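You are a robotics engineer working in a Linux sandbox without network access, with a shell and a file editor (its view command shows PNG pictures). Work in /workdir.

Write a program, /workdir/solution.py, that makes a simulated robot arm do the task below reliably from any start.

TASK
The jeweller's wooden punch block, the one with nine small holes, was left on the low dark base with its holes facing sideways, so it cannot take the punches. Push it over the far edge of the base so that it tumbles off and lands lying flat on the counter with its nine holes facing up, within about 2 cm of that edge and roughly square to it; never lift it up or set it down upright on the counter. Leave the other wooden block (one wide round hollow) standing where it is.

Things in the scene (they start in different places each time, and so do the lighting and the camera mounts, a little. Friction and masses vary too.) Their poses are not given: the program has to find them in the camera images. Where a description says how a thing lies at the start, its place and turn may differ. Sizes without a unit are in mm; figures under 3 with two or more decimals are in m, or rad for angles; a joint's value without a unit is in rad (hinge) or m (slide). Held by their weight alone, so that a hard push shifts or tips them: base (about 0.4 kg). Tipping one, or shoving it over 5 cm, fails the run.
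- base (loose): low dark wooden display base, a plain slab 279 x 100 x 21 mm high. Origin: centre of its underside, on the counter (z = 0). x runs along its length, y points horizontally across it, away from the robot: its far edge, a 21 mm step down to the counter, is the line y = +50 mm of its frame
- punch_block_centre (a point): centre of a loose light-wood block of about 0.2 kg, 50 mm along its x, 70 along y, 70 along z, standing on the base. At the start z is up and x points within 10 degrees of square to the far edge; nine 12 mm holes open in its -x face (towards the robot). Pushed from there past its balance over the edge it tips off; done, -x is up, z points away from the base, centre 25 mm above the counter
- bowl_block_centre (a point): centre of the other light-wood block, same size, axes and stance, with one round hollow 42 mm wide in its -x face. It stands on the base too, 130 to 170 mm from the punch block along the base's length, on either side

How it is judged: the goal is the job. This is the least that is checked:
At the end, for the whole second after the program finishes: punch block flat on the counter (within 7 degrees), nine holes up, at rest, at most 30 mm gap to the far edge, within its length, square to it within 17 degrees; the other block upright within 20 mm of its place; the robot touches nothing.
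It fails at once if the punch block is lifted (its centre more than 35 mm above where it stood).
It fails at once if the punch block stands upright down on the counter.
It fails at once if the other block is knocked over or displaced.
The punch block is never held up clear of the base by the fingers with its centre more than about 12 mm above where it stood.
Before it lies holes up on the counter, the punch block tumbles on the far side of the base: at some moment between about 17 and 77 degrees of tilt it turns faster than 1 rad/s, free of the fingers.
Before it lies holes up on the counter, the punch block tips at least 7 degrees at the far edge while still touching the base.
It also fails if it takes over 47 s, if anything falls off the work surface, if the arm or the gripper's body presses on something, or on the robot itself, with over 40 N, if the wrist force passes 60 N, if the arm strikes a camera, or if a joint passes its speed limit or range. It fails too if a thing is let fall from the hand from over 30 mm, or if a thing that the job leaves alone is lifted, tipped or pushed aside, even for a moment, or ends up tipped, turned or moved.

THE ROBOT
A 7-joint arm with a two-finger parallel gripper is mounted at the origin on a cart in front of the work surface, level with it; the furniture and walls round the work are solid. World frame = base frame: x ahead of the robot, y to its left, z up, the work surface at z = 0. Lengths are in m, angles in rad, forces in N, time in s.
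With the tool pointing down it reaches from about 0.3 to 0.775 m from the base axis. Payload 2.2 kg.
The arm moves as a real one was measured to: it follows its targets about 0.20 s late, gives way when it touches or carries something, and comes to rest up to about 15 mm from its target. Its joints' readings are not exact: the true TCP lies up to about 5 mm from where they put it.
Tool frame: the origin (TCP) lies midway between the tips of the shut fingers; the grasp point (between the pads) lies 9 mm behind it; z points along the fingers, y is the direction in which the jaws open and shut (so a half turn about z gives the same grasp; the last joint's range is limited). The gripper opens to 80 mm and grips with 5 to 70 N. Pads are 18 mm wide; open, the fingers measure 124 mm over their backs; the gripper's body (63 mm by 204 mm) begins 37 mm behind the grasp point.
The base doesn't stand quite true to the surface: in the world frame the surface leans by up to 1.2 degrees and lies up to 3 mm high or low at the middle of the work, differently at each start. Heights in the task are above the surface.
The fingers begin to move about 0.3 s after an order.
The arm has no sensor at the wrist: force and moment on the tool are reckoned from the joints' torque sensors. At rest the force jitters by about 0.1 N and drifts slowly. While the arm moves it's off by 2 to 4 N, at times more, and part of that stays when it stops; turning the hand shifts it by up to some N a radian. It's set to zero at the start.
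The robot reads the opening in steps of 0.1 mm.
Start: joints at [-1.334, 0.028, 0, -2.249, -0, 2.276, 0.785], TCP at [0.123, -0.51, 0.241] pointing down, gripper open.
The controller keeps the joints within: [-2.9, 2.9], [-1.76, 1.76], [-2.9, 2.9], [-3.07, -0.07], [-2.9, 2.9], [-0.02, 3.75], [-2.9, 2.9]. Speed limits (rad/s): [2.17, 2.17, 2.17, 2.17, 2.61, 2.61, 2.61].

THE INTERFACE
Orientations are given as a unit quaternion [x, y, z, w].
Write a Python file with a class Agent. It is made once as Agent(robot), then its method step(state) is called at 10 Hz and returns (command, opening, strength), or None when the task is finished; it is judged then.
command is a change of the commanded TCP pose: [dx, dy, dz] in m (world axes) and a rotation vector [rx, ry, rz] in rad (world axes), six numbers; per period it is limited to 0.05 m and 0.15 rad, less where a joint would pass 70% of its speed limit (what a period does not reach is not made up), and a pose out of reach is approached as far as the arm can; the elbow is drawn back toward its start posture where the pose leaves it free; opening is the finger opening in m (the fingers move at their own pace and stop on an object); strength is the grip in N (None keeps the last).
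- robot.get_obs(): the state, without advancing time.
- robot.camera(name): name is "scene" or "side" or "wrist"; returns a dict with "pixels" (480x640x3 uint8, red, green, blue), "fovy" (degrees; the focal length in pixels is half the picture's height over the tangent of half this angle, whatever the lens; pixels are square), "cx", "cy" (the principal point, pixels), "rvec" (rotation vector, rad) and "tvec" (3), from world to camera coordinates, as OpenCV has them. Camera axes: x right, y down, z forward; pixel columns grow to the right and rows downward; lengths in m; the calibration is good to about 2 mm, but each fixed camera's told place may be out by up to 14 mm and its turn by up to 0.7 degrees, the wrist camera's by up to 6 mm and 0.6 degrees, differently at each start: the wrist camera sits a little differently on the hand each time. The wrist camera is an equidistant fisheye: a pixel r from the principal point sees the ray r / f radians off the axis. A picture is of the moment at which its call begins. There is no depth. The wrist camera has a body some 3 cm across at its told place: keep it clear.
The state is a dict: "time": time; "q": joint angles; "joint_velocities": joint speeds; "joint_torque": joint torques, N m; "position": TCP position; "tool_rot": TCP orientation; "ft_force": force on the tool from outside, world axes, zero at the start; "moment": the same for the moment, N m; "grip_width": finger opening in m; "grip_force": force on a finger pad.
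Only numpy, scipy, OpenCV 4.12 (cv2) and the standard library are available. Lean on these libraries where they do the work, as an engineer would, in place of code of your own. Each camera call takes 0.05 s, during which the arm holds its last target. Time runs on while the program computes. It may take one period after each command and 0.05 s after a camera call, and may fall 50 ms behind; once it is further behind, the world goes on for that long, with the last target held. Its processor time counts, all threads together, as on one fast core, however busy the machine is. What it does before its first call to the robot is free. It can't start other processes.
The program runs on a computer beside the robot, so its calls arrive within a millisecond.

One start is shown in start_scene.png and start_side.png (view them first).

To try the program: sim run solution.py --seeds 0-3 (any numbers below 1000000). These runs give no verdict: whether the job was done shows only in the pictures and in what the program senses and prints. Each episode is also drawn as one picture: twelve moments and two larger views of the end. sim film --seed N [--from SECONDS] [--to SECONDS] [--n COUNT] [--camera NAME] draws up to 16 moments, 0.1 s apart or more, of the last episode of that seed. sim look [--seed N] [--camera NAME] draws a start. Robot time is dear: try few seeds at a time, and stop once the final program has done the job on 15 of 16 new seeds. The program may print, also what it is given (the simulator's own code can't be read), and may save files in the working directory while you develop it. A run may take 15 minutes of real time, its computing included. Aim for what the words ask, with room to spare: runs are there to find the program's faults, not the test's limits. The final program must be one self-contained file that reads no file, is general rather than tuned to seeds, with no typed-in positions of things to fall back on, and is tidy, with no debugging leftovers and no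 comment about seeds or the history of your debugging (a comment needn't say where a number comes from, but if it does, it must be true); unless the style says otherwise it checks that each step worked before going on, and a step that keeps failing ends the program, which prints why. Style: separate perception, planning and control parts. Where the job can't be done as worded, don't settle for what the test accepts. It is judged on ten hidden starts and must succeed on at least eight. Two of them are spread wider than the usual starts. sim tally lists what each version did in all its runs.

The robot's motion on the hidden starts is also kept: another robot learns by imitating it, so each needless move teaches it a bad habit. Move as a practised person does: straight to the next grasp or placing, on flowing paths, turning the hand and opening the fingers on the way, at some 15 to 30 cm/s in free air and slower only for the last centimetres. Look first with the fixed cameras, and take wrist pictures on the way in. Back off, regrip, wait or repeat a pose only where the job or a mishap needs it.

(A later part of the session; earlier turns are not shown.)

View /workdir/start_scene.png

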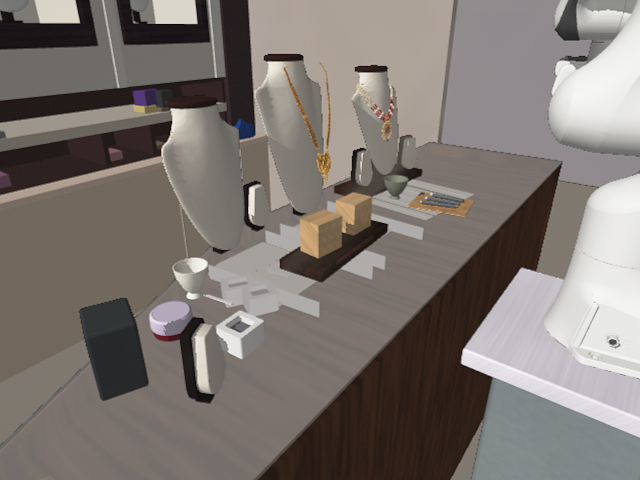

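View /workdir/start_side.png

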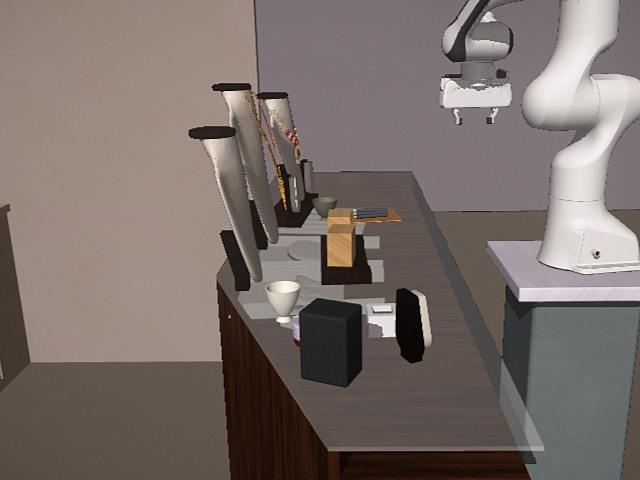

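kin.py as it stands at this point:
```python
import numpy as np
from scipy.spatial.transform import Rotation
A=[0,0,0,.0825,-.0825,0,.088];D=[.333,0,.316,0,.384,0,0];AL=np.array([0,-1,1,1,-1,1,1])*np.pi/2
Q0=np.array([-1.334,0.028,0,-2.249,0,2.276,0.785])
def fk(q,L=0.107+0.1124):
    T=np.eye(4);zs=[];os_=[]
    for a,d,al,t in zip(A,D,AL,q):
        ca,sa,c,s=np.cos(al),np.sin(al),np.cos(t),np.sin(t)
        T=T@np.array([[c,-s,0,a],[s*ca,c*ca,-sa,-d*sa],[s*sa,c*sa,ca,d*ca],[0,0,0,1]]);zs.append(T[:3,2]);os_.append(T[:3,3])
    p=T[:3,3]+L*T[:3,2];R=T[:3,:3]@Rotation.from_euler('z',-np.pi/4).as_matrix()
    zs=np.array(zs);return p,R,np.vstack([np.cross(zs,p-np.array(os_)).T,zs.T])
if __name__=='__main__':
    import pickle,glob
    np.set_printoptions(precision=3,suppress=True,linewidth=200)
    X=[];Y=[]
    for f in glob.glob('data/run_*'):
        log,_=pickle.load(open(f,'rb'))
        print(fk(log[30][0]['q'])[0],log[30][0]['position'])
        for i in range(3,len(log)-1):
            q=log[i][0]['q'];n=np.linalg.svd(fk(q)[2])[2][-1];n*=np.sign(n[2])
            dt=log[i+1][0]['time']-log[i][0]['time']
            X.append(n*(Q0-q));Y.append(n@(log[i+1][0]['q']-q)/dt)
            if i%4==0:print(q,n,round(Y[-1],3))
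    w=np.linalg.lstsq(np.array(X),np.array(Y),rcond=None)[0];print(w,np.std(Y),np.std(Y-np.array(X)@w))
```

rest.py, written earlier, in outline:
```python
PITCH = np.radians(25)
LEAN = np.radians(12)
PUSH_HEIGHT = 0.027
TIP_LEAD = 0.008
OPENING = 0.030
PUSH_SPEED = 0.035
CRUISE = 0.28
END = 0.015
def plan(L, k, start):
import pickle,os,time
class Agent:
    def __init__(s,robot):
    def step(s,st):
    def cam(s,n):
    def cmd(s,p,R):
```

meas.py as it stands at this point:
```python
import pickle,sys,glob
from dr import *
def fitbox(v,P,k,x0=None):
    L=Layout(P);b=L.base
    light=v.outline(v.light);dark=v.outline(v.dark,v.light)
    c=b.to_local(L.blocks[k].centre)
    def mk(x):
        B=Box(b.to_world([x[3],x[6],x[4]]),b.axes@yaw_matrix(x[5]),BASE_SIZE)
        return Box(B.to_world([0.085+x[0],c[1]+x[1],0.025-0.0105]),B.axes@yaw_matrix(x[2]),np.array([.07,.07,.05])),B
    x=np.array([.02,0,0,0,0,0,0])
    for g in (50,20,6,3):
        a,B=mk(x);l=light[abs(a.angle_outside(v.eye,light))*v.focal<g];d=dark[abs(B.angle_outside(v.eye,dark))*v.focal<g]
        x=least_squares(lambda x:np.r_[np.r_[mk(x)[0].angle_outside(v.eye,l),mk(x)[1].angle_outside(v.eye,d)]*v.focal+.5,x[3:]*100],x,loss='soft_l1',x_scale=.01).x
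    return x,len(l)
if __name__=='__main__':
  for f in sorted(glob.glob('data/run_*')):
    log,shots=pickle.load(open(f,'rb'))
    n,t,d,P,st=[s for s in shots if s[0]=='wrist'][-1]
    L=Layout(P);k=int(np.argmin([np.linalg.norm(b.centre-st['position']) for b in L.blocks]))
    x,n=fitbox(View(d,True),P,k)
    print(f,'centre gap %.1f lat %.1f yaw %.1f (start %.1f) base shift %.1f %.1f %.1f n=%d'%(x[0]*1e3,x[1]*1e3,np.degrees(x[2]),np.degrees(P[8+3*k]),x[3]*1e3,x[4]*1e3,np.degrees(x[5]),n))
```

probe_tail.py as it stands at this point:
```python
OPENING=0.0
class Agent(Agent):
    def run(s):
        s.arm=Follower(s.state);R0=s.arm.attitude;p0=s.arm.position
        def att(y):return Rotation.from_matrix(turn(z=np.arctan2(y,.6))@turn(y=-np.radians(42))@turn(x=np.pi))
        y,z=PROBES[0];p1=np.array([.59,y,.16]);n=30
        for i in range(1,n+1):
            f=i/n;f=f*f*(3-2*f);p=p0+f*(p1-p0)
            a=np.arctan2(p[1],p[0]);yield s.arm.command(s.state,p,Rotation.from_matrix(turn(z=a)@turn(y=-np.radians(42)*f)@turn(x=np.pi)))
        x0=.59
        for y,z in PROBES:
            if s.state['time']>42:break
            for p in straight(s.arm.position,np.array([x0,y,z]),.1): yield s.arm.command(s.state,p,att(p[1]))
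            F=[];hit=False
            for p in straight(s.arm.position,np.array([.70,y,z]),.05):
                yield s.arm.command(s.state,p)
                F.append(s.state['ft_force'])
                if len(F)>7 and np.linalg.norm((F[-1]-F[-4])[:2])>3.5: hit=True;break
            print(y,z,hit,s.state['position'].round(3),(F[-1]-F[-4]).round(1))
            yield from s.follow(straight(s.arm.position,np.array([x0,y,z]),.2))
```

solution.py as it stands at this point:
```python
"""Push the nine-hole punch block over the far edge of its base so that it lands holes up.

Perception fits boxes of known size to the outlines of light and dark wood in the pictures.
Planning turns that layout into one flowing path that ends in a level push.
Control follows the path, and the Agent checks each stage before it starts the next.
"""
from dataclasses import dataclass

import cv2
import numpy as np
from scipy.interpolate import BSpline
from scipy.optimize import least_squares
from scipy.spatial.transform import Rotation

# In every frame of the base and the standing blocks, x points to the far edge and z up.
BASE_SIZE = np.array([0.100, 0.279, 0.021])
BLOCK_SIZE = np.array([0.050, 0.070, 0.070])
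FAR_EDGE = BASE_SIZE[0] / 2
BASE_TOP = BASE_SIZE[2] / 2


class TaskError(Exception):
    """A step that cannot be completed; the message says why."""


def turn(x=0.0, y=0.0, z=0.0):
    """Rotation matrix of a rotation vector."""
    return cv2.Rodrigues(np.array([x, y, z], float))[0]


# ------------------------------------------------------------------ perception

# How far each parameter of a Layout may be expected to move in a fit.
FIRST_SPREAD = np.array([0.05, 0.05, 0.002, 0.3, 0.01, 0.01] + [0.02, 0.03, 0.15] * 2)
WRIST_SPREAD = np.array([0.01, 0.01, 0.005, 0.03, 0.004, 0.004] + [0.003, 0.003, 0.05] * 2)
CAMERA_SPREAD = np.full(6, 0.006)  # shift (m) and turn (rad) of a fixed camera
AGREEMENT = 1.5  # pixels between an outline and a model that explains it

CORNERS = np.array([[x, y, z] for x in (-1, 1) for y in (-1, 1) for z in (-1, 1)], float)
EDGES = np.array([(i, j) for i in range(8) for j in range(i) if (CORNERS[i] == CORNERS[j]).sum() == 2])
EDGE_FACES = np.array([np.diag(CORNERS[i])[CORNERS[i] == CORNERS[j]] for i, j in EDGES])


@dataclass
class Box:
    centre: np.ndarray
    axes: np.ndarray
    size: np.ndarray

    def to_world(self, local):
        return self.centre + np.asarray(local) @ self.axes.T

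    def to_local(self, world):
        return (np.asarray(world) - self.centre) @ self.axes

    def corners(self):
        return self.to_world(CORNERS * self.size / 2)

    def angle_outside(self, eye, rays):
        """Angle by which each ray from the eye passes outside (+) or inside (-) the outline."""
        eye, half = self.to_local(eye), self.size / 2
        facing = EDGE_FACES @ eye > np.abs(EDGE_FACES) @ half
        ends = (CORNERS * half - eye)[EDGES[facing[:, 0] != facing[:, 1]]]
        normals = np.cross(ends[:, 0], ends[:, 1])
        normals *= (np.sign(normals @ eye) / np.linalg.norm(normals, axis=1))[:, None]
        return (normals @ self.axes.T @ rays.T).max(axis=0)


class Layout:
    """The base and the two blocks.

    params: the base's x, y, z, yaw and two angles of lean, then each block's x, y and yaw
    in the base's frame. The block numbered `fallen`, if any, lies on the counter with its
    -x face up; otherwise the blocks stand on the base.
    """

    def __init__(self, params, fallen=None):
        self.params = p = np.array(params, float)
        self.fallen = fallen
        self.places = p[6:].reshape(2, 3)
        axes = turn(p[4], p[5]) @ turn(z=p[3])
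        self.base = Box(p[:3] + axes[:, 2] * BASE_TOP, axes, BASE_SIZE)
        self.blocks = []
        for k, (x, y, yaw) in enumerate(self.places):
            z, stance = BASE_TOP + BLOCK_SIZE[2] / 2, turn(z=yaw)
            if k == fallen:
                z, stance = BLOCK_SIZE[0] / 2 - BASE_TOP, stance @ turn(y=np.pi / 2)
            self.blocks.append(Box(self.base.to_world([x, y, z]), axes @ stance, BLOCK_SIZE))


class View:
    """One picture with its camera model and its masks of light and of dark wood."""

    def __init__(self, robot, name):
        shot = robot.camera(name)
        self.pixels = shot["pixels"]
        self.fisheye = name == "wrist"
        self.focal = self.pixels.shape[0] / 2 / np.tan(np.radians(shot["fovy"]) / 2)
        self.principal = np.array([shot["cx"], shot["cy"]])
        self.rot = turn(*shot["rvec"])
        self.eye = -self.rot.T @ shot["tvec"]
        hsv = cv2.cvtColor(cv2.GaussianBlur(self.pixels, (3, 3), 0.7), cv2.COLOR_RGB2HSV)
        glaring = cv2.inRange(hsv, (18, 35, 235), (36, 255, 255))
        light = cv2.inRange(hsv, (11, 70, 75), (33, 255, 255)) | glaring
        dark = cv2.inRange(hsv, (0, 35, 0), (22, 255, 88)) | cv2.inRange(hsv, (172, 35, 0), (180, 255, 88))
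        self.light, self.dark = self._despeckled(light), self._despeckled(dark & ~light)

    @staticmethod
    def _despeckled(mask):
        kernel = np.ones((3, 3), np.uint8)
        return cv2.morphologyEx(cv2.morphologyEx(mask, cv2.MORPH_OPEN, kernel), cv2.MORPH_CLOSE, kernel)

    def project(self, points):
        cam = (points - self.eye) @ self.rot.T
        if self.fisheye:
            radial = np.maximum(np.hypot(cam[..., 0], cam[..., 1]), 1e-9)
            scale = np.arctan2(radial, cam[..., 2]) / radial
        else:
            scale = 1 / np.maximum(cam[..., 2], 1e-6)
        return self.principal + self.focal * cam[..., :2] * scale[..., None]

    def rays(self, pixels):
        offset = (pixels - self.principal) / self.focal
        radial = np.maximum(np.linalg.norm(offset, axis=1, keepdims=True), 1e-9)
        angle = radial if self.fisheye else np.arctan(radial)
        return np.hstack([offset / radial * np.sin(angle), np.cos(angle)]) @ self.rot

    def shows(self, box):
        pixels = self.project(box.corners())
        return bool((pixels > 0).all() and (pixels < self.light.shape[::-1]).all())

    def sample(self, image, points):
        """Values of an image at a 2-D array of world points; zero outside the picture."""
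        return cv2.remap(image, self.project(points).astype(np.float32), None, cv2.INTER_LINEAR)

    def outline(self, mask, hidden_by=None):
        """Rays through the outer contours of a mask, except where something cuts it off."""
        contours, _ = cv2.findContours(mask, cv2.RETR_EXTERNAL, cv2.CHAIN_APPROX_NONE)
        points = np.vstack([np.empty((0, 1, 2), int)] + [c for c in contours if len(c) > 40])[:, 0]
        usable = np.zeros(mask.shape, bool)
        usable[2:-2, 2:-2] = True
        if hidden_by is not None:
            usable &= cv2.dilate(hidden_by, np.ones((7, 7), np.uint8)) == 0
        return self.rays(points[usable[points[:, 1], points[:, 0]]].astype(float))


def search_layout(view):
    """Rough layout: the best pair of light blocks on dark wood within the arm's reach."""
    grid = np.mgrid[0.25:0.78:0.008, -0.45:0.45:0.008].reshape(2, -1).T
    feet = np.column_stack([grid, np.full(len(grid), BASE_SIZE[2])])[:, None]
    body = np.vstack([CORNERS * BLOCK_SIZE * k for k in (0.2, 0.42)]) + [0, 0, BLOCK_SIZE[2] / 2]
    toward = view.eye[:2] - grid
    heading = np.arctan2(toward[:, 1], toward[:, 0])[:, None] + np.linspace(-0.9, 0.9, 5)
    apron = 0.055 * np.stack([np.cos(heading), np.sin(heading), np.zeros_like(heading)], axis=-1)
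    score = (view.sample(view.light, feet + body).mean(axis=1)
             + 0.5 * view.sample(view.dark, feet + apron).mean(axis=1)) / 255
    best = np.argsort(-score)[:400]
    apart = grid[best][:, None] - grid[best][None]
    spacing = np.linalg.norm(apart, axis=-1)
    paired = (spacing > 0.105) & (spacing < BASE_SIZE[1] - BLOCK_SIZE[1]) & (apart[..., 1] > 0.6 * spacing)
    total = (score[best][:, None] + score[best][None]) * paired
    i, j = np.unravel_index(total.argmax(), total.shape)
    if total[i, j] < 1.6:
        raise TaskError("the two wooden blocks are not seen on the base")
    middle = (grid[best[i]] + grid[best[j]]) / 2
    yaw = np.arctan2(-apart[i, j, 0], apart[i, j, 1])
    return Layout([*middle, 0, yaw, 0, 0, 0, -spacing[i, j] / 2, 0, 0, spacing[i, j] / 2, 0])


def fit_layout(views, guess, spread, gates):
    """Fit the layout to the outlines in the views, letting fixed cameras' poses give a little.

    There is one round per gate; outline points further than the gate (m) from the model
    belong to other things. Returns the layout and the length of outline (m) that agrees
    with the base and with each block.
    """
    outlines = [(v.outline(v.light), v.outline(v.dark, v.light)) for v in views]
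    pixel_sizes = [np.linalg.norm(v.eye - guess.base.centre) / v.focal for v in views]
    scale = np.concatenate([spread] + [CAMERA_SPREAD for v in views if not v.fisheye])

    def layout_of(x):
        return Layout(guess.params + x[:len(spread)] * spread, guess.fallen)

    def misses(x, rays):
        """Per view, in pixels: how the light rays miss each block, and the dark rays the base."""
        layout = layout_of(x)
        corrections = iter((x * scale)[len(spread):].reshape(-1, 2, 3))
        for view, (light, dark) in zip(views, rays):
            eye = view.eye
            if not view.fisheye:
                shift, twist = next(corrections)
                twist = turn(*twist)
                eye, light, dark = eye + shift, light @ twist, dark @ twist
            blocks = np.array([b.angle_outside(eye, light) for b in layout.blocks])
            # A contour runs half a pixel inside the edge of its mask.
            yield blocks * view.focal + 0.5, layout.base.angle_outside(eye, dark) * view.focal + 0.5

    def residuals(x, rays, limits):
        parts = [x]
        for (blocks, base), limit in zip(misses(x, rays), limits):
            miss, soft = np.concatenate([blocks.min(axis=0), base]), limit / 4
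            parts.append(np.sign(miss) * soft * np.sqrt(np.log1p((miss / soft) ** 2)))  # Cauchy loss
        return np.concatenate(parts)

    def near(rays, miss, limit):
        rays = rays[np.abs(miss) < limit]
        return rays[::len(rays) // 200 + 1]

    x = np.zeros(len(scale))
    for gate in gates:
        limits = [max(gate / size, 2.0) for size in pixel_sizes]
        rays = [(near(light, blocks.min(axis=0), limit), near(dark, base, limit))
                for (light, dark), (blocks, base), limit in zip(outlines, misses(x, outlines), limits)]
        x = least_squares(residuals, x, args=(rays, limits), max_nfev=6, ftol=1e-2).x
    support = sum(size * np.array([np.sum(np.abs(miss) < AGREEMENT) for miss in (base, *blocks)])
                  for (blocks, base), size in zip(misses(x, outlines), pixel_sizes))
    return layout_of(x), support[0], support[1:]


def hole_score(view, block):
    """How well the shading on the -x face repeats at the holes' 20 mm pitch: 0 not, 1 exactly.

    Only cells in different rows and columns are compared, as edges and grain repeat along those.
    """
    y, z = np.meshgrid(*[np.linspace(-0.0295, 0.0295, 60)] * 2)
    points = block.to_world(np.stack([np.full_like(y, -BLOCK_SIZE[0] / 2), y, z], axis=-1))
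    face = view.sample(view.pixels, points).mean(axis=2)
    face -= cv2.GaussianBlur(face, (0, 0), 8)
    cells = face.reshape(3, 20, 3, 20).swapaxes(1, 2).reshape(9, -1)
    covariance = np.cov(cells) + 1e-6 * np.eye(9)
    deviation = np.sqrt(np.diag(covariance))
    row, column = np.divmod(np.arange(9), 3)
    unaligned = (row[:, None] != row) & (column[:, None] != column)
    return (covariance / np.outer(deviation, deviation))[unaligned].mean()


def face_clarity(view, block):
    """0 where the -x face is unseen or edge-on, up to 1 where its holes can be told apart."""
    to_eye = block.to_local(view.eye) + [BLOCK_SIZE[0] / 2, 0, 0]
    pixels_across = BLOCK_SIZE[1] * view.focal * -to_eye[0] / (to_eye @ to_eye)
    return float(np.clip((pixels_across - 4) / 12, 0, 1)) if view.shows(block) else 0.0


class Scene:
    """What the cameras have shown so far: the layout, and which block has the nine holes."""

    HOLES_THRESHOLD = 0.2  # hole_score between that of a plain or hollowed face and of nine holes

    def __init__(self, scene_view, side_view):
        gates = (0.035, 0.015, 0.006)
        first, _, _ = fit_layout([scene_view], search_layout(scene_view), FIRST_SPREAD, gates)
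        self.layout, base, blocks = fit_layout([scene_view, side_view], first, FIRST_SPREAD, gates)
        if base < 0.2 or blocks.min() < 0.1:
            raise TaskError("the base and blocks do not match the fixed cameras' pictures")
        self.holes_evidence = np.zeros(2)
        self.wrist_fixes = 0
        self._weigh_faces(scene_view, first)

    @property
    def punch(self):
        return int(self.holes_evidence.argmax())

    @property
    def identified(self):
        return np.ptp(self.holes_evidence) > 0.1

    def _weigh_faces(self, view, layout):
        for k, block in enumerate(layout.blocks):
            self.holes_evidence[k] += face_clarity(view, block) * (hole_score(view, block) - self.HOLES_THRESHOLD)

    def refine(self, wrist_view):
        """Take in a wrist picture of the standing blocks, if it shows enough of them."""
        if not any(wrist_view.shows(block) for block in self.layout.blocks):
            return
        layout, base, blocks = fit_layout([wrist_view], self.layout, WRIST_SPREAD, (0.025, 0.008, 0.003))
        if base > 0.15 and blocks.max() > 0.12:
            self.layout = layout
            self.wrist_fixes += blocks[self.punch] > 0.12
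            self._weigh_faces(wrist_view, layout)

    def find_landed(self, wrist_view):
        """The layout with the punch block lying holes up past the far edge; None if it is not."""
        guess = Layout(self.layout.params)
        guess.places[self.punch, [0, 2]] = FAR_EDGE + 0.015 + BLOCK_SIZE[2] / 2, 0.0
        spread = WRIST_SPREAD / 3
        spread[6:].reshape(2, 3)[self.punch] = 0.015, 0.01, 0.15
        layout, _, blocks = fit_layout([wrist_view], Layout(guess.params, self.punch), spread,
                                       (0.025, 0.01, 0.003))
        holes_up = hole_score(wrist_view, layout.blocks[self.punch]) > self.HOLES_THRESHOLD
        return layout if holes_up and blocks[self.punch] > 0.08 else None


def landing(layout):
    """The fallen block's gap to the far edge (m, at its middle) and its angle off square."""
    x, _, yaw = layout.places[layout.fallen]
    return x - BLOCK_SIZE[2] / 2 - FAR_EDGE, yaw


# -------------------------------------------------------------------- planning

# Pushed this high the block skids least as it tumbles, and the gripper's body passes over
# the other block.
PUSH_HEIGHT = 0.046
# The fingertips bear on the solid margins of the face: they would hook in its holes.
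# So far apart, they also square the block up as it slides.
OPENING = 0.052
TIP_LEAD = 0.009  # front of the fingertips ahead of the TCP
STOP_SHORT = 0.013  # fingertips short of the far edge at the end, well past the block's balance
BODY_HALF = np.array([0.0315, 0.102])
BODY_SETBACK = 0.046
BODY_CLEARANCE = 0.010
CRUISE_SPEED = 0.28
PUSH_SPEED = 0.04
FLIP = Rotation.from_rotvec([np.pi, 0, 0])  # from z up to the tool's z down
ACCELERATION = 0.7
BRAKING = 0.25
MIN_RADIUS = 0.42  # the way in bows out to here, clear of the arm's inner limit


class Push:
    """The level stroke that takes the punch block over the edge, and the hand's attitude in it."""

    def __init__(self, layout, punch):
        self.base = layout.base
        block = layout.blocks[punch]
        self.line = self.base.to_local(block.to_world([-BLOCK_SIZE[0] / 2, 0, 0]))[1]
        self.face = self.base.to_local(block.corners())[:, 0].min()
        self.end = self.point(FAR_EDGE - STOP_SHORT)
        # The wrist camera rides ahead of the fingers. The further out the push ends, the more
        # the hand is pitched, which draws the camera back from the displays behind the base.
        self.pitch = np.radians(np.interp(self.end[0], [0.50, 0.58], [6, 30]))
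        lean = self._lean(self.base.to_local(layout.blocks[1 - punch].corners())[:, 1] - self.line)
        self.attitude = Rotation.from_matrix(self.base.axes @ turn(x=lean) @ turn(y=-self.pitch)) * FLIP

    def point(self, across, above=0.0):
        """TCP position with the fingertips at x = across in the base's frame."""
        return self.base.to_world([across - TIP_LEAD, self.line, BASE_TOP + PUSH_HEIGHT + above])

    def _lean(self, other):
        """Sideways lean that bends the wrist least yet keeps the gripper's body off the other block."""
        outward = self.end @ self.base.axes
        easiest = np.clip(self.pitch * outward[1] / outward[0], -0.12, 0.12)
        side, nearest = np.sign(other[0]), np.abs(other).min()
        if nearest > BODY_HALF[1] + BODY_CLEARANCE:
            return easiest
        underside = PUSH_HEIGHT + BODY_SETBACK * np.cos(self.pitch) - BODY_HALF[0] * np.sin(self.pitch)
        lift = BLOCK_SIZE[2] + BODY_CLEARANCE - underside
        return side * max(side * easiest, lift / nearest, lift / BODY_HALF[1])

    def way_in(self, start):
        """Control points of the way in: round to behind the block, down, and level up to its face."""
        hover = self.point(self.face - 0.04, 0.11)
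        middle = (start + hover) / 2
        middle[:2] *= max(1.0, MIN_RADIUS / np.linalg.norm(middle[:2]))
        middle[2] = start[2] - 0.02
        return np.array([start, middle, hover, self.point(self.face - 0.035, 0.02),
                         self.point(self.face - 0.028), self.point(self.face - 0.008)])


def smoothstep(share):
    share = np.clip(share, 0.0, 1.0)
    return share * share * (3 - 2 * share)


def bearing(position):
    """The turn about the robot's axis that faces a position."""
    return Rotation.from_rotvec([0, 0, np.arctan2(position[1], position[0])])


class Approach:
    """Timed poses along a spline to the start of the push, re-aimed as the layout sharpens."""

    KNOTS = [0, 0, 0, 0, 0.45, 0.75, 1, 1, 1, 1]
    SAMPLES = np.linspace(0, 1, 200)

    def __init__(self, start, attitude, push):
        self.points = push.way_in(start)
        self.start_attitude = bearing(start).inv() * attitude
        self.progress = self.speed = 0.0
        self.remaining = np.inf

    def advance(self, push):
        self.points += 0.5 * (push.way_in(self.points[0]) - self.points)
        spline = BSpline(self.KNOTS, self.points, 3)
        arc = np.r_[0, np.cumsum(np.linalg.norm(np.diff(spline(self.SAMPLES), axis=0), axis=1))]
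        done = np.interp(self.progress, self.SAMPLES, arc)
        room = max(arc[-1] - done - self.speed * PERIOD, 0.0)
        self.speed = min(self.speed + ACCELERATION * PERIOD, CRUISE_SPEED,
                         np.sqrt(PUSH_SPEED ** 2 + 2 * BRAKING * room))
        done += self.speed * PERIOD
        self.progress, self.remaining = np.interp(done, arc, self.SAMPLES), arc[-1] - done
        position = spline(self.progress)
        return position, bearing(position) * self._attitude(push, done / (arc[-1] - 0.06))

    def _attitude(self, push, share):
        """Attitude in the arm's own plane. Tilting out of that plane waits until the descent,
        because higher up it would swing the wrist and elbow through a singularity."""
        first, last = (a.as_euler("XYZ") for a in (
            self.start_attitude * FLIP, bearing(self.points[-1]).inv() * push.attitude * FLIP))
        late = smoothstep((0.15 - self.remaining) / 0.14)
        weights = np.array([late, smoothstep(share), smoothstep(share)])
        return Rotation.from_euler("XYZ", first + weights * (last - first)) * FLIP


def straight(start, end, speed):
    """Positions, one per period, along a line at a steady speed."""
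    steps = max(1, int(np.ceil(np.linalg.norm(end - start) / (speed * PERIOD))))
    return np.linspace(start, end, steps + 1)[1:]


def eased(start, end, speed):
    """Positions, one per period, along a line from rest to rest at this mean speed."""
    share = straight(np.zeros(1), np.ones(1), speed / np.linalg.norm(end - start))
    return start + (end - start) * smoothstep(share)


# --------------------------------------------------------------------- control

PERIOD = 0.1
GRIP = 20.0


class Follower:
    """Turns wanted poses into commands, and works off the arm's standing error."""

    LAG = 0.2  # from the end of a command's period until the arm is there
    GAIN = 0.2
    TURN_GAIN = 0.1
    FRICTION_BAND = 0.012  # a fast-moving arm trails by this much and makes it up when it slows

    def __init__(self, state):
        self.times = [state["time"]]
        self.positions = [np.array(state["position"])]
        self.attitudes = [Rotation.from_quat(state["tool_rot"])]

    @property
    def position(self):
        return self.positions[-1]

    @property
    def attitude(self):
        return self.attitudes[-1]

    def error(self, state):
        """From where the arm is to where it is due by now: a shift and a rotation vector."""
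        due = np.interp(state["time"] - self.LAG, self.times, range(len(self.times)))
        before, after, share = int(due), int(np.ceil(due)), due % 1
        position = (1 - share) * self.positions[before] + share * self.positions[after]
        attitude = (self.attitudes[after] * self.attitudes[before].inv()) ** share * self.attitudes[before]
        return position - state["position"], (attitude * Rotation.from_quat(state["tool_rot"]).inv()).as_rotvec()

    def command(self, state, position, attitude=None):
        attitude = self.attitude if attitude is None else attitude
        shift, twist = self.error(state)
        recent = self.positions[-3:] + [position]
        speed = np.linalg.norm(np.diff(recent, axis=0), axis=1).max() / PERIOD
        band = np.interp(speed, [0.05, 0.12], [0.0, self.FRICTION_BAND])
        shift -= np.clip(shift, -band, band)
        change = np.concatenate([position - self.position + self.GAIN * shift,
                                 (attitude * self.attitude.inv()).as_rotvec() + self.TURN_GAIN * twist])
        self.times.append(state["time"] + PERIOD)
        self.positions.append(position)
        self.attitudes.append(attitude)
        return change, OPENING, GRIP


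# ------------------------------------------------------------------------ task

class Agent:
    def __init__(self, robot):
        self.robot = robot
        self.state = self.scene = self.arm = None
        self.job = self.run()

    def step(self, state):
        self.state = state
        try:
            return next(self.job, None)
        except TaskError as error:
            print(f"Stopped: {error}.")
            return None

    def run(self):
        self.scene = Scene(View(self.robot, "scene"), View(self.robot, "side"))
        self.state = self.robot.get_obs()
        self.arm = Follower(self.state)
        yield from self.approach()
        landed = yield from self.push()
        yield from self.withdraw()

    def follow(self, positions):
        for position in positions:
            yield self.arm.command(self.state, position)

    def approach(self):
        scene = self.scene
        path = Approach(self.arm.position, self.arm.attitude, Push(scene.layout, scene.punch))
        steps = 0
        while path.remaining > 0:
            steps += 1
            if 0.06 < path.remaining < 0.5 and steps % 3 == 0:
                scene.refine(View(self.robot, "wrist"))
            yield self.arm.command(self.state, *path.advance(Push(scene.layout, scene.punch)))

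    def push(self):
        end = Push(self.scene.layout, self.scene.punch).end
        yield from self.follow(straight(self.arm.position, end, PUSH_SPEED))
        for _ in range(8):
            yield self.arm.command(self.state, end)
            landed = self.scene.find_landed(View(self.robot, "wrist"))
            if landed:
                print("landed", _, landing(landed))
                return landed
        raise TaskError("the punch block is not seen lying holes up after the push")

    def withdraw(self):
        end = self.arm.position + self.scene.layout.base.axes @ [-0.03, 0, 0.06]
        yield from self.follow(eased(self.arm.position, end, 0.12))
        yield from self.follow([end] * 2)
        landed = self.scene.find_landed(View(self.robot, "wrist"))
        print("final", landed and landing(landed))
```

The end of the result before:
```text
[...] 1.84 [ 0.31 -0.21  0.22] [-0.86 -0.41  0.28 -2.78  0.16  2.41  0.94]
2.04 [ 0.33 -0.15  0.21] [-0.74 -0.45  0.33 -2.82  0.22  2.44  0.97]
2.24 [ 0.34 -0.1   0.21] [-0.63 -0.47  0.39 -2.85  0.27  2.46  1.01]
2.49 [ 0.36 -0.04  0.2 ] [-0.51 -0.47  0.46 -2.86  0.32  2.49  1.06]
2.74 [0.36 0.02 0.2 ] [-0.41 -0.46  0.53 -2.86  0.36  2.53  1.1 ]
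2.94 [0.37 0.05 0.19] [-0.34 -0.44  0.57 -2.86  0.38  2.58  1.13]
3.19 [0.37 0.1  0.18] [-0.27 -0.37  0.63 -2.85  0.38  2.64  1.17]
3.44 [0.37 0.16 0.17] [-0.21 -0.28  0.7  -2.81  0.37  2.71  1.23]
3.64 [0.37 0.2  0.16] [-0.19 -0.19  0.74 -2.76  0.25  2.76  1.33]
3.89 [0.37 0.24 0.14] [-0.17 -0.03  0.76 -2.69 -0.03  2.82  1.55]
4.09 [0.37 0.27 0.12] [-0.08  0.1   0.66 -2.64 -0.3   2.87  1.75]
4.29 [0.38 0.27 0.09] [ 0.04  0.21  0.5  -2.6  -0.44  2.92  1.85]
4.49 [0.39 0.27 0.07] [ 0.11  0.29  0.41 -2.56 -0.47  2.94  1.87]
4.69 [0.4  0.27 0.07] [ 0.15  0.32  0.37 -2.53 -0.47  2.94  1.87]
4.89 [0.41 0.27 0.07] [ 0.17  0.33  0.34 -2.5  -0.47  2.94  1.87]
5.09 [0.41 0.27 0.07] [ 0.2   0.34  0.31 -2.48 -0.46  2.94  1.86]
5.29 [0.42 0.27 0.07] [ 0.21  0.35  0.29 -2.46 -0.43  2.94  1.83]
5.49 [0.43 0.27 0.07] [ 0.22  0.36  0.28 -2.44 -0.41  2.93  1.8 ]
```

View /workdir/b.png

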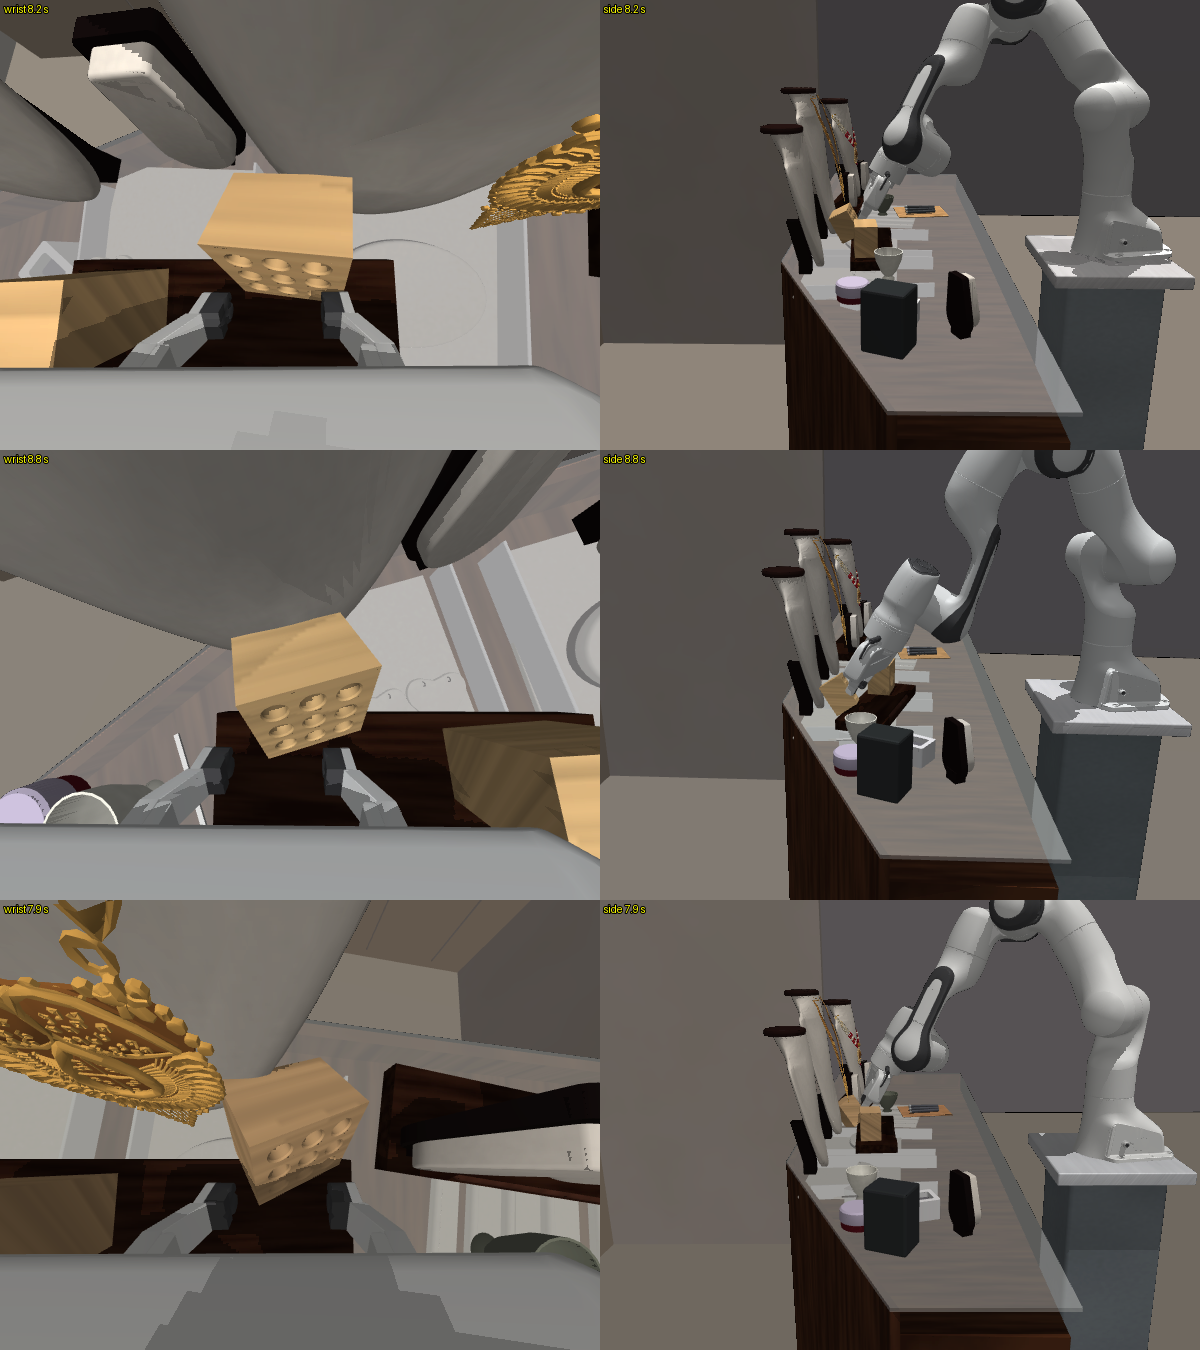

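```bash
cd /workdir; sed -i 's/>3.5/>2.8/; s/np.array(\[.70,y,z\]),.05/np.array([.72,y,z]),.04/; s/x0=.59/x0=.605/' probe_tail.py; (cat solution.py; echo "PROBES=[(y,.045) for y in (-.047,-.034,.0,.035,.05,.065,.08,.10,.125,.15,.18,.21,.24)]"; cat probe_tail.py) > probe.py; sim run probe.py --seeds 164
cat > t12.py <<'E'
import pickle,glob
from kin import *
np.set_printoptions(precision=3,suppress=True,linewidth=200)
X=[];Y=[];V=[]
for f in glob.glob('data/run_*')+glob.glob('old/run_*'):
    log,_=pickle.load(open(f,'rb'))
    for i in range(4,len(log)-2):
        q=log[i][0]['q'];U,S,Vt=np.linalg.svd(fk(q)[2]);n=Vt[-1];n*=np.sign(n[2])
        dt=log[i+1][0]['time']-log[i-1][0]['time'];v=(log[i+1][0]['q']-log[i-1][0]['q'])/dt
        if S[-1]<.05 or abs(q[2])>1 or abs(q[6])>2.7:continue
        X.append(n*(Q0-q)*.2/dt);Y.append(n@v);V.append(n*v)
X,Y,V=map(np.array,(X,Y,V));print(len(Y),Y.std())
for cols in ([0,1,2,3,4,5,6],[2],[2,4],[0,2,4,6],[1,2,3,4,5]):
    w=np.linalg.lstsq(X[:,cols],Y,rcond=None)[0];print(cols,w,np.std(Y-X[:,cols]@w))
E
python3 t12.py
```

```text
seed 164: ran (37.1 s)
  peaks (forces smoothed over 0.04 s; joint_speed as a share of its limit): {'wrist_N': 20.01, 'joint_speed': 0.54}
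  printed:
    -0.047 0.045 True [ 0.662 -0.045  0.043] [-3.1  0.8  0.9]
    -0.034 0.045 True [ 0.677 -0.033  0.043] [-4.7  1.2  1.9]
    0.0 0.045 True [ 0.68  -0.     0.044] [-13.1   2.5   5. ]
    0.035 0.045 True [0.68  0.035 0.044] [-9.  -0.4  3.8]
    0.05 0.045 True [0.68  0.049 0.044] [-8.8 -0.3  4.5]
    0.065 0.045 True [0.684 0.066 0.044] [-6.3  0.6  1.8]
    0.08 0.045 True [0.684 0.081 0.044] [-22.3  -2.5  12.5]
    0.1 0.045 True [0.672 0.096 0.043] [-3.7 -1.7 -0.3]
    0.125 0.045 True [0.651 0.124 0.052] [-18.1  -1.9  11. ]
    0.15 0.045 True [0.646 0.149 0.052] [-3.5  0.   2.9]
    0.18 0.045 True [0.642 0.178 0.051] [-12.1  -1.1   8.9]
    0.21 0.045 True [0.643 0.208 0.049] [-4.  -0.7  2.8]
    0.24 0.045 True [0.644 0.238 0.05 ] [-10.9  -2.1   7.4]
seed 164 drawn, picture: /workdir/pics/film_24_164.png
1 run
671 0.11809586800706284
[0, 1, 2, 3, 4, 5, 6] [-0.023 -1.727  0.818  6.071  0.597  0.583  0.119] 0.0650157837723504
[2] [0.632] 0.11791088421848024
[2, 4] [0.478 0.5  ] 0.08340355880989632
[0, 2, 4, 6] [-0.056  0.477  0.158  0.223] 0.07578538757913307
[1, 2, 3, 4, 5] [-1.591  0.848  6.931  0.825  0.892] 0.06644714037836556
```

```bash
cd /workdir; cat > t13.py <<'E'
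import numpy as np
Y=[-.25,-.21,-.18,-.15,-.12,-.09,-.06,-.045,-.033,.08,.096,.124,.15,.18,.24];X=[.617,.633,.642,.65,.648,.652,.658,.668,.685,.686,.678,.657,.652,.648,.65]
r=np.random.default_rng(0);res=[]
for i in range(4000):
    bx,by,a=r.uniform(.42,.558),r.uniform(-.15,.15),r.uniform(-.34,.34);sp=r.uniform(.13,.17) if r.random()<.8 else r.uniform(.1,.17)
    s=r.choice([-1,1]);y0=s*np.clip(sp/2+r.uniform(-.02,.02),0,.095);yo=y0-s*sp
    ys=np.r_[y0,np.arange(-.104,.1041,.002)];c,sn=np.cos(a),np.sin(a)
    l=ys[:,None]+np.linspace(-.023,.023,5);room=((np.interp(by+.125*sn+l*c,Y,X)-(bx+.05*c-l*sn))/c).min(1)
    o=[room[0]]
    for minsp,between in((.111,.106),(.092,.12)):
        ok=(s*(ys-yo)>=minsp)&((s*(ys-y0)<0)|(sp>between));ok[0]=True;o.append(room[ok].max())
    res.append(o)
res=np.array(res)
for t in(.068,.072,.076,.08,.085):print(t,(res<t).mean(0))
E
python3 t13.py
```

```text
0.068 [0.14425 0.09325 0.0755 ]
0.072 [0.1685  0.11425 0.09325]
0.076 [0.18975 0.13475 0.11225]
0.08 [0.21275 0.161   0.13875]
0.085 [0.24425 0.18675 0.166  ]
```

```bash
cd /workdir; python3 - <<'E'
s=open('solution.py').read()
i=s.index("# -------------------------------------------------------------------- planning")
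j=s.index("# --------------------------------------------------------------------- control")
k=s.index("# ------------------------------------------------------------------------ task")
ctrl=s[j:k].replace("PERIOD = 0.1\n","")
ctrl=ctrl.replace("def command(self, state, position, attitude=None):","def command(self, state, position, attitude=None, opening=None):").replace("        shift, twist = self.error(state)\n","        self.opening = self.opening if opening is None else opening\n        shift, twist = self.error(state)\n").replace("return change, OPENING, GRIP","return change, self.opening, GRIP").replace('''        self.times = [state["time"]]
''','''        self.opening = state["grip_width"]
        self.times = [state["time"]]
''')
plan='''# -------------------------------------------------------------------- planning

PERIOD = 0.1
CRUISE_SPEED = 0.28
NEAR_SPEED = 0.10
PUSH_SPEED = 0.04
ACCELERATION = 0.7
BRAKING = 0.25
MIN_RADIUS = 0.42  # the way in bows out to here, clear of the arm's inner limit
FLIP = Rotation.from_rotvec([np.pi, 0, 0])  # from z up to the tool's z down

# Pushed this high the block skids little as it tumbles, and the gripper's body passes over
# the other block.
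PUSH_HEIGHT = 0.046
# The fingertips bear on the solid margins of the face: they would hook in its holes.
# So far apart, they also square the block up as it slides.
PUSH_OPENING = 0.052
TIP_LEAD = 0.009  # front of the fingertips ahead of the TCP
FINGER_BACK = 0.016  # back of a shut finger from the TCP, level with the block's top
STOP_SHORT = 0.013  # fingertips short of the far edge at the end, well past the block's balance

# Front line (y, x) of the fixed display furniture at the back of the counter, measured by touch.
FURNITURE_FRONT = np.array([(-0.25, 0.617), (-0.18, 0.642), (-0.15, 0.649), (-0.06, 0.657), (-0.033, 0.684),
                            (0.085, 0.686), (0.124, 0.657), (0.18, 0.648)])
# Free counter past the far edge: too little to try, enough for the tumble, worth moving for.
LEAST_ROOM, ENOUGH_ROOM, AMPLE_ROOM = 0.064, 0.080, 0.090


def landing_room(base, places):
    """Free counter between the far edge and the furniture, for a block at each place along the base."""
    along = np.asarray(places)[..., None] + np.linspace(-0.027, 0.027, 5)
    edge = base.to_world([FAR_EDGE, 0, 0]) + along[..., None] * base.axes[:, 1]
    front = np.interp(edge[..., 1] + BLOCK_SIZE[2] * base.axes[1, 0], *FURNITURE_FRONT.T)
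    return (front - edge[..., 0]).min(axis=-1) / base.axes[0, 0]


def choose_shift(layout, punch):
    """How far to slide the block along the base so that it has room to land, and that room."""
    here, other = layout.places[punch, 1], layout.places[1 - punch, 1]
    room_here = landing_room(layout.base, here)
    limit = (BASE_SIZE[1] - BLOCK_SIZE[1]) / 2 - 0.003
    places = np.arange(-limit, limit, 0.002)
    outward = np.sign(here - other)
    spacing = outward * (places - other)
    fingers_fit_between = abs(here - other) > 0.12
    places = places[(spacing > 0.095) & (fingers_fit_between | (outward * (places - here) < 0))]
    rooms = np.minimum(landing_room(layout.base, places), AMPLE_ROOM)
    if room_here >= ENOUGH_ROOM or rooms.max(initial=0) < room_here + 0.005:
        return 0.0, room_here
    best = np.argmax(rooms - 0.05 * np.abs(places - here))
    return places[best] - here, rooms[best]


class Strokes:
    """The level strokes on the punch block: one sideways if it has to shift, then the push."""

    def __init__(self, layout, punch, shift=0.0):
        self.base, self.block, self.shift = layout.base, layout.blocks[punch], shift
        self.corners = self.base.to_local(self.block.corners())
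        self.face = self.corners[:, 0].min()
        self.line = self._in_base([-BLOCK_SIZE[0] / 2, 0, 0])[1]
        self.opening = PUSH_OPENING
        # The wrist camera rides ahead of the fingers; pitching the hand draws it back from the furniture.
        room = landing_room(self.base, self.line + shift)
        pitch = np.radians(np.interp(room, [0.08, 0.12], [18, 6]))
        self.attitude = Rotation.from_matrix(self.base.axes @ turn(y=-pitch)) * FLIP
        if shift:
            side = self.corners[:, 1].min() if shift > 0 else self.corners[:, 1].max()
            self.line = side - np.sign(shift) * (FINGER_BACK + 0.008)
            self.opening = 0.0

    def _in_base(self, on_block):
        return self.base.to_local(self.block.to_world(on_block))

    def point(self, across, along=None, above=0.0):
        """TCP position with the front of the fingertips at x = across in the base's frame."""
        along = self.line if along is None else along
        return self.base.to_world([across - TIP_LEAD, along, BASE_TOP + PUSH_HEIGHT + above])

    def way_in(self, start):
        """Control points: round to behind the block, down, and level up to the first stroke."""
        hover = self.point(self.face - 0.04, above=0.11)
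        middle = (start + hover) / 2
        middle[:2] *= max(1.0, MIN_RADIUS / np.linalg.norm(middle[:2]))
        middle[2] = start[2] - 0.02
        return np.array([start, middle, hover, self.point(self.face - 0.035, above=0.02),
                         self.point(self.face - 0.028), self.point(self.face - 0.008)])

    def sideways(self):
        """Start and end of the stroke on the block's side, by the back of the shut fingers."""
        heading = np.sign(self.shift)
        across = self._in_base([0, -heading * BLOCK_SIZE[1] / 4, 0])[0] + TIP_LEAD + 0.006
        stop = self._in_base([0, 0, 0])[1] + self.shift - heading * (BLOCK_SIZE[1] / 2 + FINGER_BACK)
        return self.point(across), self.point(across, stop)

    def way_round(self, start):
        """Control points: from the block's side, back and round to its face."""
        across, along, _ = self.base.to_local(start)
        clear = along + np.sign(along - self.line) * 0.012
        return np.array([start, self.point(across, clear), self.point(self.face - 0.025, clear),
                         self.point(self.face - 0.032, (clear + self.line) / 2),
                         self.point(self.face - 0.028), self.point(self.face - 0.008)])


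class Path:
    """Positions, one per period, along a spline that is re-aimed as it goes; ends at pushing speed."""

    KNOTS = [0, 0, 0, 0, 0.45, 0.75, 1, 1, 1, 1]
    SAMPLES = np.linspace(0, 1, 200)

    def __init__(self, points, top_speed):
        self.points, self.top_speed = points, top_speed
        self.progress = self.speed = self.done = 0.0
        self.remaining = np.inf

    def advance(self, points):
        self.points = (self.points + points) / 2
        spline = BSpline(self.KNOTS, self.points, 3)
        arc = np.r_[0, np.cumsum(np.linalg.norm(np.diff(spline(self.SAMPLES), axis=0), axis=1))]
        done = np.interp(self.progress, self.SAMPLES, arc)
        room = max(arc[-1] - done - self.speed * PERIOD, 0.0)
        self.speed = min(self.speed + ACCELERATION * PERIOD, self.top_speed,
                         np.sqrt(PUSH_SPEED ** 2 + 2 * BRAKING * room))
        self.done = done + self.speed * PERIOD
        self.progress, self.remaining = np.interp(self.done, arc, self.SAMPLES), arc[-1] - self.done
        return spline(self.progress)


def smoothstep(share):
    share = np.clip(share, 0.0, 1.0)
    return share * share * (3 - 2 * share)


def attitude_on_way_in(path, position, first, last):
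    """The hand's attitude, blended in the plane of the arm.

    It turns about its own axis early. Most of its tilt waits until the descent, because
    higher up that would swing the wrist and elbow through a singularity.
    """
    def bearing(point):
        return Rotation.from_rotvec([0, 0, np.arctan2(point[1], point[0])])

    first, last = ((bearing(point).inv() * attitude * FLIP).as_euler("XYZ")
                   for point, attitude in ((path.points[0], first), (path.points[-1], last)))
    early = smoothstep(path.done / (path.done + path.remaining - 0.06))
    late = smoothstep((0.13 - path.remaining) / 0.13)
    shares = np.array([late, 0.3 * early + 0.7 * late, early])
    return bearing(position) * Rotation.from_euler("XYZ", first + shares * (last - first)) * FLIP


def straight(start, end, speed, ease=False):
    """Positions, one per period, along a line at this mean speed; if eased, from rest to rest."""
    steps = max(1, int(np.ceil(np.linalg.norm(end - start) / (speed * PERIOD))))
    shares = np.linspace(0, 1, steps + 1)[1:, None]
    return start + (end - start) * (smoothstep(shares) if ease else shares)


'''
task='''# ------------------------------------------------------------------------ task

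DESCENT = 0.12  # the last stretch of the way in, which brings the hand down among the blocks
JAM_FORCE = 12.0  # rise in force during a stroke; sliding the block takes 1 or 2 N


class Agent:
    def __init__(self, robot):
        self.robot = robot
        self.state = self.scene = self.arm = None
        self.job = self.run()

    def step(self, state):
        self.state = state
        try:
            return next(self.job, None)
        except TaskError as error:
            print(f"Stopped: {error}.")
            return None

    def run(self):
        self.scene = Scene(View(self.robot, "scene"), View(self.robot, "side"))
        self.state = self.robot.get_obs()
        self.arm = Follower(self.state)
        strokes = yield from self.approach()
        try:
            if strokes.shift:
                strokes = yield from self.shift_block(strokes)
            yield from self.push_over(strokes)
        except TaskError:
            yield from self.withdraw()
            raise
        yield from self.withdraw()
        self.check_landing()

    def look(self):
        return View(self.robot, "wrist")

    def approach(self):
        """Fly in behind the punch block, sharpening the layout with wrist pictures on the way."""
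        scene, start, start_attitude = self.scene, self.arm.position, self.arm.attitude
        path = Path(Strokes(scene.layout, scene.punch).way_in(start), CRUISE_SPEED)
        for steps in itertools.count():
            if 0.04 < path.remaining < 0.5 and steps % 3 == 0:
                scene.refine(self.look())
            if path.remaining > DESCENT:
                punch = scene.punch
                shift, room = choose_shift(scene.layout, punch)
            elif not scene.identified or scene.punch != punch:
                raise TaskError("cannot tell which block has the nine holes")
            elif room < LEAST_ROOM:
                raise TaskError(f"no room to land: the furniture is {room * 1000:.0f} mm from the far edge")
            strokes = Strokes(scene.layout, punch, shift)
            position = path.advance(strokes.way_in(start))
            attitude = attitude_on_way_in(path, position, start_attitude, strokes.attitude)
            yield self.arm.command(self.state, position, attitude, strokes.opening)
            if path.remaining <= 0:
                break
        print("DBG shift", shift, room)
        if not scene.wrist_fixes:
            raise TaskError("the wrist camera did not find the punch block")
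        return strokes

    def shift_block(self, strokes):
        """Slide the block along the base to where it can land, then come round behind it."""
        scene = self.scene
        beside, end = strokes.sideways()
        yield from self.settle()
        yield from self.stroke(beside, 1.5 * PUSH_SPEED)
        yield from self.stroke(end)
        scene.expect_shift(strokes.shift)
        strokes = Strokes(scene.layout, scene.punch)
        path = Path(strokes.way_round(end), NEAR_SPEED)
        for steps in itertools.count(1):
            if steps % 4 == 0 and path.remaining > 0.03:
                scene.refine(self.look())
                strokes = Strokes(scene.layout, scene.punch)
            behind = strokes.base.to_local(self.state["position"])[0] < strokes.face
            yield self.arm.command(self.state, path.advance(strokes.way_round(end)),
                                   opening=strokes.opening if behind else None)
            if path.remaining <= 0:
                break
        print("DBG after shift", scene.layout.places.round(3).tolist(), landing_room(strokes.base, strokes.line), scene.wrist_fixes)
        if not scene.wrist_fixes or landing_room(strokes.base, strokes.line) < LEAST_ROOM:
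            raise TaskError("the punch block did not slide to a place with room to land")
        return strokes

    def push_over(self, strokes):
        """Push until the block is seen to have tumbled, going a little further once if it has not."""
        yield from self.settle()
        for stop in (FAR_EDGE - STOP_SHORT, FAR_EDGE - 0.003):
            yield from self.stroke(strokes.point(stop))
            for _ in range(5):
                yield self.arm.command(self.state, self.arm.position)
                if self.scene.find_landed(self.look()):
                    return
        raise TaskError("the punch block is not seen lying holes up after the push")

    def settle(self):
        """Wait, only if the arm is off its line or the fingers are still moving."""
        for _ in range(20):
            if (np.linalg.norm(self.arm.error(self.state)[0]) < 0.010
                    and abs(self.state["grip_width"] - self.arm.opening) < 0.004):
                return
            yield self.arm.command(self.state, self.arm.position)
        raise TaskError("the hand did not reach its place behind the block")

    def stroke(self, end, speed=PUSH_SPEED):
        free_force = np.array(self.state["ft_force"])
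        for position in straight(self.arm.position, end, speed):
            if np.linalg.norm(self.state["ft_force"] - free_force) > JAM_FORCE:
                raise TaskError("something is blocking the stroke")
            yield self.arm.command(self.state, position)

    def withdraw(self):
        end = self.arm.position + self.scene.layout.base.axes @ [-0.02, 0, 0.05]
        for position in [*straight(self.arm.position, end, NEAR_SPEED, ease=True), end, end]:
            yield self.arm.command(self.state, position)

    def check_landing(self):
        landed = self.scene.find_landed(self.look())
        if not landed:
            raise TaskError("the punch block did not come to rest holes up")
        gap, skew = landing(landed)
        print(f"The punch block lies holes up, {gap * 1000:.0f} mm from the far edge "
              f"and {abs(np.degrees(skew)):.0f} degrees off square.")
'''
head=s[:i].replace("from dataclasses","import itertools\nfrom dataclasses").replace('''    def find_landed(''','''    def expect_shift(self, shift):
        """The punch block has been slid along the base; it has yet to be seen there."""
        params = self.layout.params.copy()
        params[6:].reshape(2, 3)[self.punch, 1] += shift
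        self.layout, self.wrist_fixes = Layout(params), 0

    def find_landed(''')
open('solution.py','w').write(head+plan+ctrl+task)
E
cat > t6.py <<'E'
from kin import *
import solution as S
np.set_printoptions(precision=2,suppress=True,linewidth=200)
def run(x,y,yaw,k):
    L=S.Layout([x,y,0,yaw,0,0,0.005,-.075,0,0.005,.075,0]);sh,room=S.choose_shift(L,k)
    if room<S.LEAST_ROOM:return None
    st=S.Strokes(L,k,sh);q=Q0.copy();s,R0,_=fk(q);R0=Rotation.from_matrix(R0);path=S.Path(st.way_in(s),.28);Q=[q];PP=[]
    while path.remaining>0:
        p=path.advance(st.way_in(s));PP.append((p,S.attitude_on_way_in(path,p,R0,st.attitude)))
    PP+=[(p,PP[-1][1]) for p in S.straight(p,st.point(.037),.04)]
    for p,R in PP:
        q=q.copy()
        for i in range(2):
            pp,RR,J=fk(q);Jp=np.linalg.pinv(J);q=q+Jp@np.r_[p-pp,(R*Rotation.from_matrix(RR).inv()).as_rotvec()]
            if i==0:q+=(np.eye(7)-Jp@J)@((Q0-q)*[0,1,1,1,1,1,0])*.075
        Q.append(q)
    Q=np.array(Q);return x,y,yaw,k,sh*1e3,abs(np.diff(Q,axis=0)).max()*10,abs(Q[:,2]).max(),abs(Q[:,4]).max(),Q[:,3].min(),Q[:,6].max()
r=[run(x,y,yaw,k) for x in(.39,.43,.48,.52,.55) for y in(-.15,-.05,.05,.2) for yaw in(-.35,0,.35) for k in(0,1)]
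r=np.array([x for x in r if x]);print(np.percentile(r[:,5:],[0,50,90,100],axis=0));print(r[np.argsort(-r[:,5])[:14]])
E
OMP_NUM_THREADS=1 python3 t6.py
```

```text
[[ 0.63  0.2   0.06 -3.07  0.79]
 [ 1.01  0.4   0.31 -2.78  1.01]
 [ 1.9   0.54  0.71 -2.65  1.92]
 [ 3.82  0.66  0.92 -2.35  2.32]]
[[  0.39   0.05  -0.35   0.     0.     3.82   0.66   0.68  -3.07   1.63]
 [  0.39   0.2   -0.35   0.     0.     2.98   0.63   0.7   -3.     2.1 ]
 [  0.43   0.05  -0.35   0.     0.     2.35   0.45   0.53  -2.95   1.53]
 [  0.39   0.2    0.     0.     0.     2.33   0.49   0.55  -2.96   1.55]
 [  0.39   0.05   0.     1.     0.     2.33   0.49   0.55  -2.96   1.55]
 [  0.39  -0.05  -0.35   1.     0.     2.26   0.48   0.56  -2.91   1.66]
 [  0.39  -0.05   0.     1.     0.     2.13   0.37   0.32  -3.     1.09]
 [  0.52   0.2    0.     0.     0.     2.12   0.47   0.92  -2.77   1.83]
 [  0.52   0.05   0.     1.     0.     2.12   0.47   0.92  -2.77   1.83]
 [  0.43   0.2   -0.35   0.     0.     2.1    0.57   0.61  -2.91   2.  ]
 [  0.39   0.05  -0.35   1.     0.     1.94   0.56   0.59  -2.89   1.95]
 [  0.55   0.05  -0.35   0.     0.     1.88   0.44   0.8   -2.72   1.81]
 [  0.55  -0.05  -0.35   0.   -26.5    1.84   0.41   0.82  -2.69   1.75]
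 [  0.55   0.2   -0.35   0.     0.     1.78   0.52   0.87  -2.76   2.18]]
```

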